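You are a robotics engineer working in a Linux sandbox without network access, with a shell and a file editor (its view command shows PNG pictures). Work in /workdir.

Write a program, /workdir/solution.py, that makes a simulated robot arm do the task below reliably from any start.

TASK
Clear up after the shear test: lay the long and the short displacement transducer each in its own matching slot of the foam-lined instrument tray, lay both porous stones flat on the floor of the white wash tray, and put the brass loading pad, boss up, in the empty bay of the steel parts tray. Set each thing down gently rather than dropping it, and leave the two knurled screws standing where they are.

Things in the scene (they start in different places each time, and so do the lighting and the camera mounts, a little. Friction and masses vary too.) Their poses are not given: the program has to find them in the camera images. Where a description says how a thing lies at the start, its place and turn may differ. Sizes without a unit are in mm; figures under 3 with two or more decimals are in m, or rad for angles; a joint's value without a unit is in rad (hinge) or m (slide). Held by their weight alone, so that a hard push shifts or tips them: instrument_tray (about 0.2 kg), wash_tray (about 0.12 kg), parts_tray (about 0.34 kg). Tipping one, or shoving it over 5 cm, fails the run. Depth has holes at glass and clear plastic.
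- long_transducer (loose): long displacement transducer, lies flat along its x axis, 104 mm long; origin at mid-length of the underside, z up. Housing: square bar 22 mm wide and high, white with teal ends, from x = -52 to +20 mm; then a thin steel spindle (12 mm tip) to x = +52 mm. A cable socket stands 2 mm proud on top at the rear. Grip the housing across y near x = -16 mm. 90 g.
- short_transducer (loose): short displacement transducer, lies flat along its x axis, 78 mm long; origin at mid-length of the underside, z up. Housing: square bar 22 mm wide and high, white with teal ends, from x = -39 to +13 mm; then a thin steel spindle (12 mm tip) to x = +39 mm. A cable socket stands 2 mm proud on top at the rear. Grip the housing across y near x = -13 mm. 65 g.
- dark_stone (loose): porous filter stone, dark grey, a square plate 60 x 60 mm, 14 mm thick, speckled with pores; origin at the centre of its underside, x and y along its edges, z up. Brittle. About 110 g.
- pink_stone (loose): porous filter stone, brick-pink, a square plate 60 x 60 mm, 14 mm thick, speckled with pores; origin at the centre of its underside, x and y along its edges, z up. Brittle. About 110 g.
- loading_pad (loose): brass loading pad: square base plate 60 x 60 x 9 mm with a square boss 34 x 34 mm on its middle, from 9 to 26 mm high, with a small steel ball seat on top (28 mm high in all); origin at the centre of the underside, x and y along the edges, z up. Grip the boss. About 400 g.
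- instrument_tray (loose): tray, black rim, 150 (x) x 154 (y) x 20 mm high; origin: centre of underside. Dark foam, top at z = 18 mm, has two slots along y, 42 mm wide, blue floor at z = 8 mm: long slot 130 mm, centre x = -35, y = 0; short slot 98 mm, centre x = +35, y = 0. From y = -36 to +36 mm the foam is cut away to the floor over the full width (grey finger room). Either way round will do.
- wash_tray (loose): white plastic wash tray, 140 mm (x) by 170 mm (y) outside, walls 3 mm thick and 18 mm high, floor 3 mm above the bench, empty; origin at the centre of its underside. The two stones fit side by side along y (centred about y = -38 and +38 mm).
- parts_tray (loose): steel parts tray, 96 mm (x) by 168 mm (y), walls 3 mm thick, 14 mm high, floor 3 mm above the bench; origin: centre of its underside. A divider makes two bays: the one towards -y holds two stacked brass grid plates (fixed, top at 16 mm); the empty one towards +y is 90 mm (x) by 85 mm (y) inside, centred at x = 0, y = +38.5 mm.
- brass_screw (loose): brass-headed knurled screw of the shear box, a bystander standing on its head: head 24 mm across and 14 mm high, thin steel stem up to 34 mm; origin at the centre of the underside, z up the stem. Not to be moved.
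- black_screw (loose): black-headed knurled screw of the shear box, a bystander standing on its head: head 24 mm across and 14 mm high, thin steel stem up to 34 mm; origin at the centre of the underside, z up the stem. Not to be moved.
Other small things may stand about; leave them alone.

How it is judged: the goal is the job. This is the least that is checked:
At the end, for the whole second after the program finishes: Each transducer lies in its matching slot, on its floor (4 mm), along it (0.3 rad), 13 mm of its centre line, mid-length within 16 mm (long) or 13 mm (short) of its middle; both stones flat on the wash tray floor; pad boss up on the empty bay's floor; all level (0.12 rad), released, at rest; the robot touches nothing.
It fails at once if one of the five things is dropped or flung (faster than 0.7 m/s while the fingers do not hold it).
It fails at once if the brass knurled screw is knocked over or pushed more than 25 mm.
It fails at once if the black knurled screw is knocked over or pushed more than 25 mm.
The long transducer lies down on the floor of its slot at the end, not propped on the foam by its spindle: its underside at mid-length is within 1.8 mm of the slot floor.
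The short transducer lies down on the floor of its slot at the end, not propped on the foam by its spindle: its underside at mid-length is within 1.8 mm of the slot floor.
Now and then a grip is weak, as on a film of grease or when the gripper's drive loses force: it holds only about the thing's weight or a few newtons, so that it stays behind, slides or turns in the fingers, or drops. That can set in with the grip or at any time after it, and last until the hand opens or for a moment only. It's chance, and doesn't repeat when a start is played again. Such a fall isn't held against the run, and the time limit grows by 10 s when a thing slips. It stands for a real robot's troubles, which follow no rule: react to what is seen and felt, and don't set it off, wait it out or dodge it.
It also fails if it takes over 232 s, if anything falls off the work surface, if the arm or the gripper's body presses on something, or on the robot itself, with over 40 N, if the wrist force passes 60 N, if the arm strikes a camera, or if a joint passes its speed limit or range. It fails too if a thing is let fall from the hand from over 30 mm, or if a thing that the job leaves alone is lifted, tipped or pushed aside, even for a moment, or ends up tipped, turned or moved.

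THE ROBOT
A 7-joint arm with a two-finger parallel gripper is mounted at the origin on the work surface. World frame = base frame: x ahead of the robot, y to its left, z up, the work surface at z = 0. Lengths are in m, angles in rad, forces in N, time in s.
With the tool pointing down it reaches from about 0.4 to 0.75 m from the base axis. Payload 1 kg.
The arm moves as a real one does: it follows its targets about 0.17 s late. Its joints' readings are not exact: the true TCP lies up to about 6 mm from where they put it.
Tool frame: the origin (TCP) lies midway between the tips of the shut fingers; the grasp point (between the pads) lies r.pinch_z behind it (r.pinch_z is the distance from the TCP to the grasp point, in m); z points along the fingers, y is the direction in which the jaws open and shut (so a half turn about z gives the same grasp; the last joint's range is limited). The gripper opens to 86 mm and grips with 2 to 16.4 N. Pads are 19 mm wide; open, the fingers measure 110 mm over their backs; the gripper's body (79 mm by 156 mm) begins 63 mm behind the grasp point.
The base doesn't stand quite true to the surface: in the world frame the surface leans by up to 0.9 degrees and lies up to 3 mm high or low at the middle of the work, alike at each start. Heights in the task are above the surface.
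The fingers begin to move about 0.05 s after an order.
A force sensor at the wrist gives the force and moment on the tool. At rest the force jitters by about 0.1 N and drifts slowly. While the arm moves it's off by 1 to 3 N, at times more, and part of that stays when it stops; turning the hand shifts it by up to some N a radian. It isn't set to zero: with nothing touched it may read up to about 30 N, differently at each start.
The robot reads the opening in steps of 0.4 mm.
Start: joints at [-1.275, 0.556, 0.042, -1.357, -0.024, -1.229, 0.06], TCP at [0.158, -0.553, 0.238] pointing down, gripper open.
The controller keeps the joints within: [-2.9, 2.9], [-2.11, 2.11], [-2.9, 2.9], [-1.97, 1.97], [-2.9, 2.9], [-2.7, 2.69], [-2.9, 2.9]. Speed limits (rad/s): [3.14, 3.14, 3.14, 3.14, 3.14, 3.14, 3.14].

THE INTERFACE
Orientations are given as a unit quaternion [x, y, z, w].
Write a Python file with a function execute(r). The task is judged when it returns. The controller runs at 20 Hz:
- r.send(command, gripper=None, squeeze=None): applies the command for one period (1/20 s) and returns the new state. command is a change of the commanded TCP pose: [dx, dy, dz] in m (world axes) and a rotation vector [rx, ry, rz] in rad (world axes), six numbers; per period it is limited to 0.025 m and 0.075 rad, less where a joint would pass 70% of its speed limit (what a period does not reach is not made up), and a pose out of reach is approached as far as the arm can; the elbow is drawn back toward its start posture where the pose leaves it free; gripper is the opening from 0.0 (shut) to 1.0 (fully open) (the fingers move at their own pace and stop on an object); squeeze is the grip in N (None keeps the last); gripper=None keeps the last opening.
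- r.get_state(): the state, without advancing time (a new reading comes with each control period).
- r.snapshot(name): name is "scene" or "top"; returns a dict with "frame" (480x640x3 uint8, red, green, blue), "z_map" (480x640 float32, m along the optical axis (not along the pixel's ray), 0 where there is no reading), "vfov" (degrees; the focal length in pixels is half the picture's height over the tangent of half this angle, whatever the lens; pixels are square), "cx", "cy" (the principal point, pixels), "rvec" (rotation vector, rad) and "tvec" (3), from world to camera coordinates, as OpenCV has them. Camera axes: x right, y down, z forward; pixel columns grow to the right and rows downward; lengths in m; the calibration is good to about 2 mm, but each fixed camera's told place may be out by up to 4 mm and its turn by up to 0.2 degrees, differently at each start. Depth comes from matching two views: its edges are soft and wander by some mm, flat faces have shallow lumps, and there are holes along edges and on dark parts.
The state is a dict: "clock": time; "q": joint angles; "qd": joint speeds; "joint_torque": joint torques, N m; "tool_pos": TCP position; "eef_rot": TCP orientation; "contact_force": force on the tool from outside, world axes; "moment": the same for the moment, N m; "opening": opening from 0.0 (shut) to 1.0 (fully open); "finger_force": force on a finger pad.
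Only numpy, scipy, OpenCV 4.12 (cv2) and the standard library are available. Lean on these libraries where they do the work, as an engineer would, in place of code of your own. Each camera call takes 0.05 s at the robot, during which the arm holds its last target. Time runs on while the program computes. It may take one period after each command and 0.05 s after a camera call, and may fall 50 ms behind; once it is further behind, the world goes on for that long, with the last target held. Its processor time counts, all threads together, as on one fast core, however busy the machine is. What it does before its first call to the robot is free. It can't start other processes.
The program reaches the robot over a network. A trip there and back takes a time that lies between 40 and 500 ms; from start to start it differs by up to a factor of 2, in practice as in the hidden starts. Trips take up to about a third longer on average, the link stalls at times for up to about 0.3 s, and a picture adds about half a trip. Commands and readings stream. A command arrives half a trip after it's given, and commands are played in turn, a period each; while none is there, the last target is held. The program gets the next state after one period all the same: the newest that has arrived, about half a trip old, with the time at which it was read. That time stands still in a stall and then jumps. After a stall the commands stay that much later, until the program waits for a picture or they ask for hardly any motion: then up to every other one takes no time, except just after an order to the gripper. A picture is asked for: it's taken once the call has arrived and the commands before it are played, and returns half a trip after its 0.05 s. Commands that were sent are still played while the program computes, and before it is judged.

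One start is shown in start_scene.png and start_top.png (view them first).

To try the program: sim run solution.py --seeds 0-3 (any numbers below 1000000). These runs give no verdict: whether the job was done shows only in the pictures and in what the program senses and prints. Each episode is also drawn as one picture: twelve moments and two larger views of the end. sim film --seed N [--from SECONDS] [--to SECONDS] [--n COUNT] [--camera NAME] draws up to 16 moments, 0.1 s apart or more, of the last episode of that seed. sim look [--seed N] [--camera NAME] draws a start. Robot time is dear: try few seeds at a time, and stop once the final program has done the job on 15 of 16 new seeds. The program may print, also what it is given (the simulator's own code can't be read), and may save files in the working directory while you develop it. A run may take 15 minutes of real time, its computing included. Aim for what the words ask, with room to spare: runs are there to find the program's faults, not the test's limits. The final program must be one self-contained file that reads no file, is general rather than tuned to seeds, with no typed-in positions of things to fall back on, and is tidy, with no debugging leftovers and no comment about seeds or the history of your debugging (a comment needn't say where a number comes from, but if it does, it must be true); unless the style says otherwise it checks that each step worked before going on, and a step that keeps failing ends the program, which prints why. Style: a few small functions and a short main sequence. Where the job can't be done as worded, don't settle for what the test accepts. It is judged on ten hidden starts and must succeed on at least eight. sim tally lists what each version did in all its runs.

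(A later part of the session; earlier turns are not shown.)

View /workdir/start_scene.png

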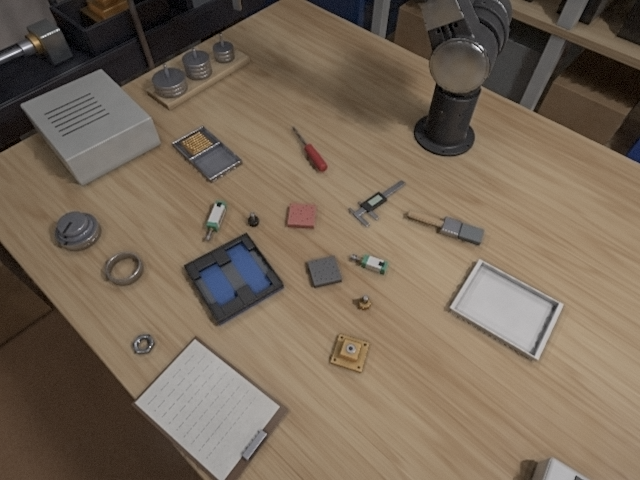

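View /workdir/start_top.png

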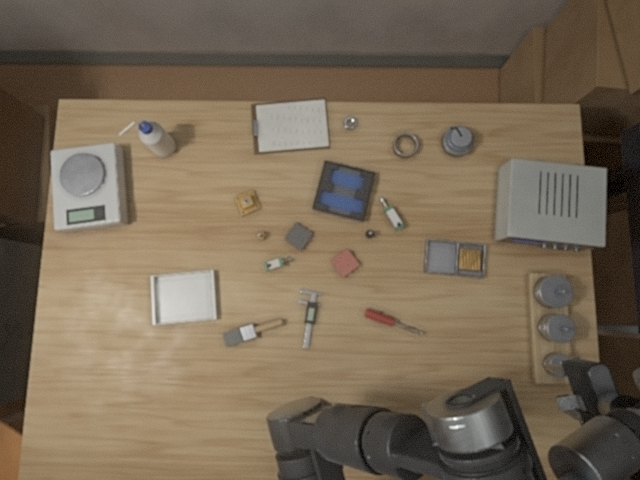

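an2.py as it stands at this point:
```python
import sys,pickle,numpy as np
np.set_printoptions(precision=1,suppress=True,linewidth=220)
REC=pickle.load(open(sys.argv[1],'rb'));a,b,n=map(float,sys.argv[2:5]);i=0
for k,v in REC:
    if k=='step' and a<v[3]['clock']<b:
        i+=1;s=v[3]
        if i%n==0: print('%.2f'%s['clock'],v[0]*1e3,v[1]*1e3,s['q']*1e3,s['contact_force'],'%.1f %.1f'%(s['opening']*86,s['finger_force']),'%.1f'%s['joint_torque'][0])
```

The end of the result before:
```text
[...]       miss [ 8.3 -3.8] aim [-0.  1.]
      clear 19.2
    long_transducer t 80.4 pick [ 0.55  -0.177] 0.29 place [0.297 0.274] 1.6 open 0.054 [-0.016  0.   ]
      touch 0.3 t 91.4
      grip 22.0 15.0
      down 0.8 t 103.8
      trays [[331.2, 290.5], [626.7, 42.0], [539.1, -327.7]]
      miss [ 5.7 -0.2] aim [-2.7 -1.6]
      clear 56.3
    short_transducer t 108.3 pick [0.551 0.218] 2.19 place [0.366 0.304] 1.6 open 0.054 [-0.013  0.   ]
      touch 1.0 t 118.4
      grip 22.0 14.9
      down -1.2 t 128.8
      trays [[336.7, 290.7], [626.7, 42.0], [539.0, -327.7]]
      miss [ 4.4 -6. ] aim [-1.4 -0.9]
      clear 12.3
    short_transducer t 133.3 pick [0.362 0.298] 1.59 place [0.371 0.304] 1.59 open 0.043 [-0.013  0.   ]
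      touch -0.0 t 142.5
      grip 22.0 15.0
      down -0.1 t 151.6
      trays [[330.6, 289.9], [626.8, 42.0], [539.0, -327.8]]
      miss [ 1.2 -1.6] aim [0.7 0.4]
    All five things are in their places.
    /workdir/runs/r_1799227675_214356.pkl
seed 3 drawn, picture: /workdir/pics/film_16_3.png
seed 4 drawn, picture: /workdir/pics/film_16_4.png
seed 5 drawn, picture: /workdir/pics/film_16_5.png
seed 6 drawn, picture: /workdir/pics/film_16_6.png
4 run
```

```bash
cd /workdir; sed -i "s/v\[0\]\*1e3,v\[1\]\*1e3,s\['q'\]\*1e3/v[0]*1e3,v[1]*1e3/; s/,'%.1f'%s\['joint_torque'\]\[0\]/,np.round(s['moment']*100)/" an2.py; python3 an2.py runs/r_*_211700.pkl 61.5 67.5 2; echo; python3 an2.py runs/r_*_211700.pkl 109 117.5 2; echo;  python3 an2.py runs/r_*_214356.pkl 127 131.5 2
```

View /workdir/pics/film_16_6.png

```text
61.60 [ 429.6 -106.2   14.3] [ 429.5 -106.3   19.5] [  2.4 -15.1  -2.4] 58.1 0.0 [-93. -25.  59.]
61.69 [ 429.6 -106.2   13.1] [ 429.6 -106.3   18.8] [  2.4 -15.2  -2.5] 58.1 0.0 [-93. -26.  59.]
61.79 [ 429.6 -106.2   12.4] [ 429.7 -106.4   18. ] [  2.2 -15.   -2.6] 58.1 0.0 [-93. -24.  59.]
61.89 [ 429.6 -106.2   11.5] [ 429.7 -106.4   16.9] [  2.7 -15.3  -2.7] 58.1 0.0 [-93. -26.  59.]
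61.98 [ 429.6 -106.2   10.5] [ 429.6 -106.3   15.7] [  2.8 -15.1  -2.7] 58.1 0.0 [-93. -26.  58.]
62.07 [ 429.6 -106.2   10.5] [ 429.6 -106.4   14.4] [  2.5 -15.3  -2.9] 58.1 0.0 [-94. -25.  60.]
62.19 [ 429.6 -106.2   10.5] [ 429.5 -106.3   13.2] [  2.3 -14.9  -2.9] 58.1 0.0 [-93. -27.  59.]
62.29 [ 429.6 -106.2   10.4] [ 429.6 -106.4   12.5] [  2.6 -14.8  -2.8] 58.1 0.0 [-92. -26.  58.]
62.38 [ 429.6 -106.2    9.6] [ 429.7 -106.3   11.7] [  2.5 -15.1  -2.5] 58.1 0.0 [-91. -26.  58.]
62.48 [ 429.6 -106.2    8.7] [ 429.5 -106.3   10.9] [  2.4 -15.   -2.6] 58.1 0.0 [-93. -25.  59.]
62.60 [ 429.6 -106.2    8.2] [ 429.6 -106.3   10.6] [  2.5 -15.1  -2.4] 58.1 0.0 [-92. -24.  59.]
62.68 [ 429.6 -106.2    8.1] [ 429.6 -106.4   10.5] [  2.4 -15.   -2.6] 58.1 0.0 [-92. -25.  58.]
62.80 [ 429.6 -106.2    7.8] [ 429.8 -106.4   10. ] [  2.8 -15.1  -2.5] 58.1 0.0 [-93. -26.  59.]
62.88 [ 429.6 -106.2    7.2] [ 429.8 -106.4    9.4] [  2.5 -15.2  -1.8] 58.1 0.3 [-93. -25.  59.]
62.96 [ 429.6 -106.2    6.8] [ 429.8 -106.4    9.3] [  1.9 -14.7   1. ] 58.1 1.5 [-88. -22.  60.]
63.02 [ 429.6 -106.2    8.7] [ 429.8 -106.4    9.2] [  1.5 -14.4   2.8] 58.1 2.4 [-85. -16.  60.]
63.15 [ 429.6 -106.2   11.7] [ 429.8 -106.4    9.1] [  1.4 -14.    5. ] 58.1 3.3 [-83. -18.  61.]
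63.29 [ 429.6 -106.2   12.3] [ 429.8 -106.4    9. ] [  0.8 -13.6   7.4] 58.1 4.4 [-80. -14.  60.]
63.40 [ 429.6 -106.2   12.3] [ 429.8 -106.4    9. ] [  0.2 -13.3  10.1] 58.1 5.5 [-77.  -9.  59.]
63.46 [ 429.6 -106.2   12.3] [ 429.8 -106.4    9. ] [  0.2 -13.3   9.8] 58.1 5.4 [-77.  -9.  60.]
63.58 [ 429.6 -106.2   12.3] [ 429.8 -106.4    9. ] [  0.9 -13.8   9.1] 58.1 5.2 [-85. -19.  60.]
63.69 [ 429.6 -106.2   12.3] [ 429.8 -106.4    9. ] [  1.7 -14.5   7.9] 58.1 4.9 [-96. -38.  61.]
63.77 [ 429.6 -106.2   12.3] [ 429.8 -106.4    9.1] [  2.4 -14.7   7.7] 58.1 4.8 [-100.  -45.   61.]
63.90 [ 429.6 -106.2   12.3] [ 429.7 -106.4    9.1] [  2.6 -14.8   7.5] 58.1 4.7 [-101.  -48.   61.]
63.99 [ 429.6 -106.2   12.3] [ 429.7 -106.3    9.1] [  2.6 -14.9   7.4] 58.1 4.7 [-101.  -49.   61.]
64.06 [ 429.6 -106.2   12.3] [ 429.7 -106.3    9.1] [  2.5 -14.8   7.3] 58.1 4.7 [-101.  -49.   62.]
64.20 [ 429.6 -106.2   12.3] [ 429.7 -106.4    9.1] [  2.6 -14.9   7.4] 58.1 4.7 [-103.  -50.   61.]
64.30 [ 429.6 -106.2   12.3] [ 429.8 -106.3    9.1] [  2.6 -14.8   7.3] 58.1 4.7 [-102.  -49.   61.]
64.38 [ 429.6 -106.2   12.3] [ 429.7 -106.4    9.1] [  2.6 -14.9   7.4] 58.1 4.7 [-102.  -50.   61.]
64.49 [ 429.6 -106.2   12.3] [ 429.7 -106.4    9.1] [  2.5 -14.8   7.4] 58.1 4.7 [-102.  -50.   61.]
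64.58 [ 429.6 -106.2   12.3] [ 429.7 -106.3    9.1] [  2.6 -15.    7.4] 58.1 4.7 [-102.  -50.   61.]
64.68 [ 429.6 -106.2   12.3] [ 429.7 -106.4    9.1] [  2.6 -14.8   7.4] 58.1 4.7 [-102.  -49.   61.]
64.72 [ 429.6 -106.2   12.3] [ 429.8 -106.3    9.1] [  2.6 -14.7   7.4] 58.1 4.7 [-102.  -49.   61.]
64.90 [ 429.6 -106.2   12.3] [ 429.8 -106.4    9.1] [  2.6 -14.7   7.4] 58.1 4.7 [-102.  -50.   61.]
64.97 [ 429.6 -106.2   12.3] [ 429.8 -106.4    9.1] [  2.6 -14.8   7.5] 58.1 4.7 [-102.  -49.   61.]
65.08 [ 429.6 -106.2   12.3] [ 429.7 -106.4    9.1] [  2.6 -14.8   7.4] 58.1 4.7 [-102.  -50.   61.]
65.20 [ 429.6 -106.2   12.3] [ 429.8 -106.4    9.1] [  2.7 -14.8   7.4] 58.1 4.7 [-102.  -50.   61.]
65.28 [ 429.6 -106.2   12.3] [ 429.8 -106.3    9.1] [  2.6 -14.8   7.4] 58.1 4.7 [-102.  -49.   61.]
65.40 [ 429.6 -106.2   12.3] [ 429.7 -106.4    9.1] [  2.6 -14.7   7.4] 58.1 4.7 [-102.  -49.   61.]
65.49 [ 429.6 -106.2   12.3] [ 429.7 -106.3    9.1] [  2.8 -14.8   7.4] 58.1 4.7 [-102.  -49.   61.]
65.59 [ 429.6 -106.2   12.3] [ 429.7 -106.4    9.1] [  2.6 -14.9   7.4] 58.1 4.7 [-102.  -50.   61.]
65.67 [ 429.6 -106.2   12.3] [ 429.7 -106.3    9.1] [  2.6 -14.8   7.4] 58.1 4.7 [-100.  -50.   61.]
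65.80 [ 429.6 -106.2   12.3] [ 431.1 -107.7    9.5] [  5.  -17.7   7.2] 50.5 5.8 [-134.  -74.   57.]
65.89 [ 429.6 -106.2   12.3] [ 431.6 -108.     9.7] [  5.1 -17.    7.8] 44.0 5.2 [-139.  -85.   59.]
65.99 [ 429.6 -106.2   12.3] [ 429.1 -106.     9.8] [  0.6 -14.   13. ] 36.5 9.3 [-91. -23.  62.]
66.06 [ 429.6 -106.2   12.3] [ 428.4 -105.3    9.9] [  0.2 -13.   13. ] 33.9 24.2 [-78. -16.  63.]
66.16 [ 429.6 -106.2   12.3] [ 428.4 -105.3    9.9] [ -0.  -12.9  13.9] 33.9 24.3 [-75. -10.  64.]
66.29 [ 429.6 -106.2   12.7] [ 428.4 -105.3    9.9] [  0.3 -12.7  13.3] 33.9 24.2 [-73. -14.  64.]
66.38 [ 429.6 -106.2   15.7] [ 428.4 -105.3    9.9] [  0.2 -12.6  13.4] 33.9 24.2 [-72. -15.  63.]
66.50 [ 429.6 -106.2   20.9] [ 428.4 -105.3    9.9] [  0.2 -12.6  13.2] 33.9 24.2 [-72. -15.  64.]
66.60 [ 429.6 -106.2   27.6] [ 428.4 -105.3    9.9] [  0.2 -12.5  13.4] 33.9 24.2 [-70. -15.  64.]
66.67 [ 429.6 -106.2   34.9] [ 428.4 -105.3    9.9] [  0.2 -12.6  13.2] 33.9 24.2 [-69. -16.  65.]
66.81 [ 429.6 -106.2   42. ] [ 428.5 -105.3   10. ] [  2.4 -15.1   1.2] 33.9 19.1 [-103.  -40.   62.]
66.87 [ 429.6 -106.2   48. ] [ 428.2 -105.    10.3] [  3.8 -16.   -5. ] 33.9 16.4 [-110.  -53.   59.]
66.97 [ 429.6 -106.2   52.3] [ 425.3 -104.2   14.9] [  2.6 -14.8  -4.6] 33.9 16.4 [-91. -27.  61.]
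67.07 [ 429.6 -106.2   53.9] [ 424.8 -104.9   22.5] [  1.9 -15.3  -5.1] 33.9 16.4 [-87. -20.  61.]
67.19 [ 430.  -105.7   53.9] [ 428.8 -106.6   33.5] [  2.5 -15.5  -2.5] 6.1 0.0 [-98. -29.  59.]
67.22 [ 430.  -105.7   53.9] [ 428.6 -106.1   34.9] [  2.2 -14.5  -2.8] 3.6 0.0 [-91. -27.  58.]
67.32 [ 430.  -105.7   53.9] [ 428.5 -105.7   40.7] [  2.4 -15.2  -2.9] 0.4 0.0 [-91. -28.  58.]
67.49 [ 430.  -105.7   53.9] [ 429.5 -106.    50.1] [  2.9 -15.   -3. ] 0.4 0.0 [-93. -28.  59.]

109.08 [ 613.8 -142.2   43.2] [ 612.1 -123.3   30.2] [  2.6 -15.   -4.1] 22.0 15.0 [-100.  -22.   17.]
109.20 [ 613.5 -155.8   43.2] [ 612.9 -123.1   36. ] [  2.  -14.8  -4. ] 22.0 15.0 [-99. -21.  17.]
109.26 [ 612.5 -172.2   43.2] [ 613.6 -123.4   39.1] [  2.4 -15.1  -3.5] 22.0 15.0 [-99. -22.  16.]
109.32 [ 610.1 -190.9   43.2] [ 613.9 -123.6   41.2] [  2.4 -14.5  -3.3] 22.0 15.0 [-98. -22.  16.]
109.50 [ 604.2 -210.8   43.2] [ 614.1 -125.4   43. ] [  1.9 -14.6  -4.3] 22.0 15.0 [-97. -19.  17.]
109.60 [ 591.5 -228.8   43.2] [ 615.6 -130.1   44.9] [  1.7 -14.2  -4.1] 22.0 15.0 [-98. -19.  15.]
109.67 [ 570.9 -239.2   43.2] [ 616.7 -135.6   46.7] [  2.4 -14.   -3.8] 22.0 15.0 [-92. -20.  13.]
109.79 [ 547.5 -243.9   43.2] [ 615.7 -153.6   46.6] [  2.7 -13.8  -2.9] 22.0 15.0 [-99. -19.   9.]
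109.88 [ 524.  -248.7   43.2] [ 613.3 -167.9   45. ] [  3.1 -13.6  -4.2] 22.0 15.0 [-101.  -18.    6.]
109.97 [ 501.5 -256.1   43.2] [ 610.9 -185.8   44. ] [  4.2 -14.2  -4.3] 22.0 15.0 [-97. -19.   3.]
110.07 [ 480.2 -264.2   43.2] [ 606.1 -203.4   43.5] [  4.8 -14.1  -3.6] 22.0 15.0 [-99. -22.  -2.]
110.14 [ 459.2 -269.    43.2] [ 599.  -217.9   43.8] [  4.  -14.8  -4.2] 22.0 15.0 [-96. -13.  -6.]
110.29 [ 439.3 -269.1   43.2] [ 572.4 -237.9   39.3] [  2.6 -15.1  -5.1] 22.0 15.0 [-101.  -10.  -12.]
110.39 [ 421.9 -266.4   43.2] [ 552.2 -244.2   40. ] [  2.2 -12.4  -3.2] 22.0 15.0 [-100.  -18.  -17.]
110.47 [ 407.2 -262.7   43.2] [ 535.8 -248.    40.5] [  3.9 -14.4  -2.3] 22.0 15.0 [-98. -14. -20.]
110.60 [ 395.8 -259.3   43.2] [ 506.2 -257.6   41. ] [  2.  -12.9  -3.5] 22.0 15.0 [-99. -14. -28.]
110.68 [ 387.7 -256.7   43.2] [ 488.2 -264.2   41.2] [  1.6 -13.9  -4.1] 22.0 15.0 [-101.  -12.  -30.]
110.78 [ 383.5 -255.3   43.2] [ 468.7 -269.3   41.4] [  2.7 -15.1  -4.5] 22.0 15.0 [-101.  -12.  -35.]
110.90 [ 383.  -255.2   42.5] [ 444.1 -270.7   41.7] [  2.8 -14.1  -3.6] 22.0 15.0 [-99.  -9. -39.]
110.98 [ 383.  -255.2   38.1] [ 429.7 -269.    41.9] [  1.2 -13.4  -2.7] 22.0 15.0 [-96.  -9. -41.]
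111.07 [ 383.  -255.2   32.8] [ 416.9 -266.7   42.1] [  3.3 -14.   -4.1] 22.0 15.0 [-97.  -9. -44.]
111.20 [ 383.  -255.2   30.2] [ 399.6 -264.4   42.4] [  2.3 -14.1  -3.9] 22.0 15.0 [-97.  -6. -46.]
111.29 [ 383.  -255.2   30.2] [ 391.2 -261.4   42.6] [  2.4 -14.   -4.1] 22.0 15.0 [-97.  -6. -48.]
111.40 [ 383.  -255.2   30.2] [ 386.1 -258.2   42.8] [  2.9 -14.   -4.2] 22.0 15.0 [-94.  -8. -49.]
111.46 [ 383.  -255.2   30.2] [ 385.2 -257.5   42.5] [  2.6 -14.6  -3.4] 22.0 15.0 [-96.  -7. -49.]
111.56 [ 383.  -255.2   30.2] [ 384.7 -256.9   41.2] [  2.9 -14.   -3.7] 22.0 15.0 [-95.  -7. -49.]
111.67 [ 383.  -255.2   30.2] [ 384.8 -258.    38.4] [  3.1 -14.9  -3.3] 22.0 15.0 [-98. -12. -50.]
111.77 [ 383.  -255.2   30.2] [ 382.9 -256.8   34.5] [  2.5 -14.2  -3.5] 22.0 15.0 [-92.  -5. -47.]
111.90 [ 383.  -255.2   30.2] [ 383.7 -255.4   32. ] [  3.  -14.1  -4. ] 22.0 15.0 [-95.  -9. -48.]
112.00 [ 383.  -255.2   30.2] [ 383.6 -255.    31.2] [  2.8 -14.4  -3.7] 22.0 15.0 [-96.  -8. -48.]
112.05 [ 383.  -255.2   28.2] [ 383.5 -255.    31. ] [  2.6 -14.4  -3.7] 22.0 15.0 [-96.  -8. -47.]
112.19 [ 383.  -255.2   26.2] [ 383.2 -255.2   30.6] [  2.7 -14.7  -3.7] 22.0 15.0 [-97.  -8. -48.]
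112.28 [ 383.  -255.2   24.5] [ 383.  -255.3   30.5] [  2.6 -14.7  -3.6] 22.0 15.0 [-96.  -7. -48.]
112.36 [ 383.  -255.2   24.4] [ 383.  -255.3   30.4] [  2.4 -14.4  -3.7] 22.0 15.0 [-97.  -7. -48.]
112.45 [ 383.  -255.2   24.3] [ 383.1 -255.4   29.9] [  2.5 -14.5  -3.7] 22.0 15.0 [-96.  -8. -48.]
112.59 [ 383.  -255.2   22.9] [ 382.9 -255.3   27.6] [  2.9 -14.1  -3.3] 22.0 15.0 [-95. -10. -49.]
112.67 [ 383.  -255.2   21.1] [ 382.9 -255.3   26.2] [  2.8 -14.2  -3.4] 22.0 15.0 [-97. -10. -49.]
112.81 [ 383.  -255.2   19.2] [ 382.8 -255.3   24.7] [  2.7 -14.4  -3.5] 22.0 15.0 [-95.  -9. -48.]
112.90 [ 383.  -255.2   18.6] [ 382.9 -255.4   24.5] [  2.7 -14.1  -3.4] 22.0 15.0 [-94. -10. -49.]
113.00 [ 383.  -255.2   18.3] [ 383.1 -255.4   24. ] [  2.8 -14.   -3.1] 22.0 15.0 [-95.  -9. -48.]
113.09 [ 383.  -255.2   17.3] [ 383.  -255.3   22.6] [  3.  -14.1  -3.6] 22.0 15.0 [-93.  -8. -46.]
113.19 [ 383.  -255.2   15.7] [ 382.9 -255.3   20.8] [  2.6 -14.3  -3.9] 22.0 15.0 [-94.  -8. -47.]
113.28 [ 383.  -255.2   14. ] [ 382.8 -255.2   19.4] [  2.4 -14.3  -3.8] 22.0 15.0 [-95.  -8. -46.]
113.32 [ 383.  -255.2   13.4] [ 382.8 -255.2   19.1] [  2.5 -14.2  -3.7] 22.0 15.0 [-96.  -6. -47.]
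113.49 [ 383.  -255.2   12.8] [ 383.  -255.3   18.3] [  2.6 -14.3  -3.8] 22.0 15.0 [-95.  -8. -47.]
113.61 [ 383.  -255.2   11.8] [ 383.  -255.3   17.3] [  2.5 -14.4  -3.3] 22.0 15.0 [-95.  -8. -48.]
113.69 [ 383.  -255.2   10.9] [ 383.  -255.3   16.1] [  2.5 -14.7  -3.4] 22.0 15.0 [-96.  -9. -48.]
113.79 [ 383.  -255.2    9.3] [ 382.9 -255.3   14.6] [  2.8 -14.4  -3.4] 22.0 15.0 [-95.  -9. -48.]
113.91 [ 383.  -255.2    9.2] [ 382.9 -255.3   13.4] [  2.8 -14.6  -3.1] 22.0 15.0 [-94.  -8. -47.]
113.99 [ 383.  -255.2    9.2] [ 383.  -255.3   12.6] [  2.7 -14.3  -3.8] 22.0 15.0 [-95.  -8. -47.]
114.09 [ 383.  -255.2    9.2] [ 382.9 -255.3   11.6] [  2.5 -14.3  -3.7] 22.0 15.0 [-94.  -8. -47.]
114.19 [ 383.  -255.2    8.6] [ 383.  -255.3   10.5] [  2.4 -14.3  -3.4] 22.0 15.0 [-96.  -8. -48.]
114.30 [ 383.  -255.2    7.4] [ 382.8 -255.2    9.6] [  2.6 -14.2  -3.8] 22.0 15.0 [-96.  -8. -48.]
114.37 [ 383.  -255.2    7. ] [ 382.9 -255.3    9.4] [  2.6 -14.3  -3.7] 22.0 15.0 [-96.  -8. -47.]
114.47 [ 383.  -255.2    6.9] [ 382.9 -255.3    9.3] [  2.7 -14.5  -3.6] 22.0 15.0 [-96.  -8. -48.]
114.54 [ 383.  -255.2    6.8] [ 383.  -255.3    9.3] [  2.6 -14.3  -3.6] 22.0 15.0 [-95.  -8. -48.]
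114.62 [ 383.  -255.2    6.8] [ 383.1 -255.4    9. ] [  2.6 -14.2  -3.5] 22.0 15.0 [-96.  -8. -47.]
114.78 [ 383.  -255.2    6.9] [ 383.1 -255.4    8.7] [  1.3 -13.    5.2] 22.0 17.9 [-56.   0. -44.]
114.88 [ 383.  -255.2    8.8] [ 383.1 -255.4    8.7] [  1.2 -12.9   7.4] 22.0 18.4 [-47.   5. -43.]
115.00 [ 383.  -255.2    9.2] [ 383.1 -255.5    8.7] [  1.  -12.6   8.1] 22.0 18.5 [-44.   7. -43.]
115.10 [ 383.  -255.2    9.2] [ 383.1 -255.4    8.7] [  0.8 -12.4   8.9] 22.0 18.6 [-41.   8. -44.]
115.20 [ 383.  -255.2    9.2] [ 383.1 -255.4    8.7] [  0.8 -12.5   9. ] 22.0 18.6 [-40.   9. -45.]
115.30 [ 383.  -255.2    9.2] [ 383.2 -255.4    8.7] [  1.  -12.4   9.2] 22.0 18.6 [-41.   9. -44.]
115.40 [ 383.  -255.2    9.2] [ 383.1 -255.4    8.7] [  0.9 -12.5   8.7] 22.0 18.6 [-45.   6. -45.]
115.47 [ 383.  -255.2    9.2] [ 383.2 -255.4    8.7] [  1.1 -12.8   8.4] 22.0 18.6 [-47.   3. -45.]
115.55 [ 383.  -255.2    9.2] [ 383.1 -255.4    8.7] [  1.1 -13.    8.3] 22.0 18.5 [-49.   1. -44.]
115.68 [ 383.  -255.2    9.2] [ 383.1 -255.4    8.7] [  1.2 -13.    8.1] 22.0 18.5 [-51.   1. -44.]
115.78 [ 383.  -255.2    9.2] [ 383.1 -255.4    8.7] [  1.2 -12.8   8.2] 22.0 18.5 [-51.   1. -45.]
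115.88 [ 383.  -255.2    9.2] [ 383.1 -255.4    8.7] [  1.3 -12.8   8.1] 22.0 18.5 [-52.   1. -45.]
115.97 [ 383.  -255.2    9.2] [ 383.1 -255.4    8.7] [  1.2 -12.8   8.2] 22.0 18.5 [-51.   1. -45.]
116.04 [ 383.  -255.2    9.2] [ 383.2 -255.4    8.7] [  1.3 -12.8   8.1] 22.0 18.5 [-51.   1. -45.]
116.14 [ 383.  -255.2    9.2] [ 383.1 -255.4    8.7] [  1.3 -12.8   8.2] 22.0 18.5 [-52.   1. -45.]
116.27 [ 383.  -255.2    9.2] [ 383.1 -255.4    8.7] [  1.2 -12.9   8.2] 22.0 18.5 [-51.   1. -44.]
116.37 [ 383.  -255.2    9.2] [ 383.1 -255.4    8.7] [  1.2 -12.8   8.1] 22.0 18.5 [-52.   0. -45.]
116.49 [ 383.  -255.2    9.2] [ 383.1 -255.4    8.7] [  1.2 -12.9   8.2] 22.0 18.5 [-51.  -0. -44.]
116.58 [ 383.  -255.2    9.2] [ 383.1 -255.4    8.7] [  1.3 -12.8   8.1] 22.0 18.5 [-52.  -0. -44.]
116.69 [ 383.  -255.2    9.2] [ 380.8 -256.2    8.7] [ -1.4 -13.7   8.9] 30.0 5.7 [-80.  44. -44.]
116.80 [ 383.  -255.2   10.3] [ 382.3 -256.2    8.7] [  0.1 -14.7   7.9] 33.6 5.4 [-102.   27.  -50.]
116.90 [ 383.  -255.2   18. ] [ 382.2 -256.2    8.7] [  0.5 -14.4   8.1] 33.9 5.5 [-88.  13. -49.]
116.97 [ 383.  -255.2   31.6] [ 382.2 -256.2    8.7] [  0.2 -14.5   7.9] 33.9 5.4 [-93.  17. -49.]
117.07 [ 383.  -255.2   49.4] [ 382.2 -256.2    8.7] [  0.3 -14.7   7.7] 33.9 5.3 [-96.  17. -50.]
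117.20 [ 383.  -255.2   69.5] [ 382.1 -256.2    8.7] [  0.6 -14.9   7. ] 33.9 4.9 [-104.   12.  -51.]
117.30 [ 383.  -255.2   90. ] [ 381.5 -253.7    9.1] [  3.5 -14.7  -3.9] 33.9 0.1 [-96. -16. -48.]
117.40 [ 383.  -255.2  109.1] [ 381.  -252.    15.9] [  4.1 -13.8  -3.1] 33.9 0.0 [-97. -13. -47.]
117.48 [ 383.  -255.2  125.1] [ 378.7 -252.9   25.1] [  2.9 -14.2  -4.3] 33.9 0.1 [-97.  -5. -48.]

127.07 [364.4 303.5  13.3] [364.5 303.4  19.1] [-7.  14.9  1.4] 22.0 14.9 [44. 16. 29.]
127.13 [364.4 303.5  13. ] [364.6 303.5  18.9] [-7.  15.1  1.1] 22.0 14.9 [44. 17. 29.]
127.23 [364.4 303.5  12.8] [364.6 303.6  18.8] [-7.  14.8  1.4] 22.0 14.9 [44. 17. 28.]
127.38 [364.4 303.5  12. ] [364.7 303.6  17.3] [-7.2 14.8  1. ] 22.0 14.9 [44. 16. 28.]
127.48 [364.4 303.5  10.5] [364.5 303.5  15.6] [-7.2 15.5  0.9] 22.0 14.9 [44. 17. 29.]
127.54 [364.4 303.5   9.2] [364.5 303.5  14.8] [-7.2 15.   0.8] 22.0 14.9 [45. 16. 29.]
127.60 [364.4 303.5   9.2] [364.5 303.5  14.1] [-7.  15.5  1.1] 22.0 14.9 [45. 16. 29.]
127.71 [364.4 303.5   9.2] [364.5 303.4  13.3] [-6.9 14.8  0.8] 22.0 14.9 [43. 16. 29.]
127.81 [364.4 303.5   9.2] [364.6 303.5  13.1] [-7.  14.9  1. ] 22.0 14.9 [43. 17. 28.]
127.97 [364.4 303.5   9.2] [364.6 303.6  11.5] [-7.  14.8  0.9] 22.0 14.9 [44. 17. 28.]
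128.06 [364.4 303.5   8.5] [364.5 303.5  10.3] [-7.2 14.8  0.6] 22.0 14.9 [44. 16. 28.]
128.16 [364.4 303.5   7.3] [364.5 303.4   9.6] [-7.4 14.8  0.9] 22.0 14.9 [43. 17. 27.]
128.26 [364.4 303.5   7. ] [364.6 303.5   9.4] [-7.5 14.9  0.7] 22.0 14.9 [44. 18. 28.]
128.34 [364.4 303.5   6.9] [364.6 303.5   9.4] [-7.5 14.8  0.8] 22.0 14.9 [43. 18. 27.]
128.48 [364.4 303.5   6.9] [364.6 303.5   9.4] [-7.6 14.9  0.9] 22.0 14.9 [44. 18. 28.]
128.55 [364.4 303.5   6.8] [364.7 303.6   9.2] [-7.6 14.9  1.1] 22.0 14.9 [44. 17. 28.]
128.62 [364.4 303.5   6.5] [364.8 303.7   8.7] [-7.3 15.   0.8] 22.0 14.9 [44. 18. 27.]
128.78 [364.4 303.5   5.8] [364.9 303.7   8. ] [-7.7 14.8  3.8] 22.0 14.9 [46. 27. 30.]
128.85 [364.4 303.5   6. ] [364.9 303.7   8. ] [-8.3 14.9  6. ] 22.0 14.9 [49. 36. 31.]
128.95 [364.4 303.5   8. ] [364.9 303.7   8. ] [-8.4 14.7  7.8] 22.0 14.9 [49. 42. 30.]
129.06 [364.4 303.5   8.5] [364.9 303.7   7.9] [-8.6 14.7  8.6] 22.0 14.9 [49. 46. 30.]
129.18 [364.4 303.5   8.5] [365.  303.7   7.9] [-9.  14.6 10.9] 22.0 15.2 [49. 52. 30.]
129.27 [364.4 303.5   8.5] [365.  303.7   7.9] [-9.6 14.5 13.3] 22.0 15.4 [47. 63. 30.]
129.33 [364.4 303.5   8.5] [365.  303.7   7.9] [-9.8 14.4 13.5] 22.0 15.4 [46. 63. 30.]
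129.47 [364.4 303.5   8.5] [365.  303.7   7.9] [-9.7 14.4 13.5] 22.0 15.4 [47. 64. 30.]
129.58 [364.4 303.5   8.5] [365.  303.7   7.9] [-9.6 14.3 13.2] 22.0 15.4 [49. 59. 30.]
129.68 [364.4 303.5   8.5] [365.  303.7   7.9] [-9.1 14.5 13. ] 22.0 15.5 [50. 54. 30.]
129.77 [364.4 303.5   8.5] [364.9 303.7   7.9] [-9.2 14.6 12.8] 22.0 15.5 [52. 53. 30.]
129.84 [364.4 303.5   8.5] [365.  303.7   7.9] [-9.2 14.6 12.7] 22.0 15.5 [51. 53. 30.]
129.93 [364.4 303.5   8.5] [365.  303.7   7.9] [-9.2 14.6 12.8] 22.0 15.5 [52. 52. 30.]
130.06 [364.4 303.5   8.5] [365.  303.7   7.9] [-9.1 14.6 12.8] 22.0 15.5 [52. 51. 30.]
130.16 [364.4 303.5   8.5] [365.  303.7   7.9] [-9.1 14.6 12.7] 22.0 15.5 [52. 52. 30.]
130.26 [364.4 303.5   8.5] [365.  303.7   7.9] [-9.  14.6 12.7] 22.0 15.5 [52. 52. 30.]
130.38 [364.4 303.5   8.5] [365.  303.7   7.9] [-9.2 14.7 12.7] 22.0 15.5 [52. 52. 31.]
130.48 [364.4 303.5   8.5] [365.  303.7   7.9] [-9.2 14.6 12.6] 22.0 15.5 [52. 52. 30.]
130.56 [364.4 303.5   8.5] [365.  303.7   7.9] [-9.1 14.5 12.7] 22.0 15.5 [52. 51. 31.]
130.66 [364.4 303.5   8.5] [364.9 303.7   7.9] [-9.1 14.7 12.7] 22.0 15.5 [52. 51. 31.]
130.77 [364.4 303.5   8.5] [363.4 303.5   7.8] [-11.3  14.8  14.9] 31.4 6.6 [34. 67. 26.]
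130.84 [364.4 303.5  12.6] [364.7 303.4   7.8] [-9.6 15.3 13.2] 33.6 5.7 [49. 47. 28.]
130.92 [364.4 303.5  23.5] [364.5 303.4   7.8] [-9.  14.  12.8] 33.9 5.5 [29. 30. 24.]
131.07 [364.4 303.5  39.6] [364.5 303.4   7.8] [-9.4 14.6 12.9] 33.9 5.5 [42. 43. 27.]
131.13 [364.4 303.5  58.8] [364.5 303.4   7.8] [-9.1 14.4 12.4] 33.9 5.4 [35. 36. 25.]
131.20 [364.4 303.5  79.4] [364.5 303.4   7.8] [-9.6 14.8 12.7] 33.9 5.5 [43. 43. 27.]
131.33 [364.4 303.5  99.6] [364.4 303.4   7.8] [-8.3 15.1 11. ] 33.9 4.6 [46. 23. 27.]
131.47 [364.4 303.5 117.5] [359.5 301.1  12.9] [-7.4 15.1  1.1] 33.9 0.0 [42. 25. 27.]
```

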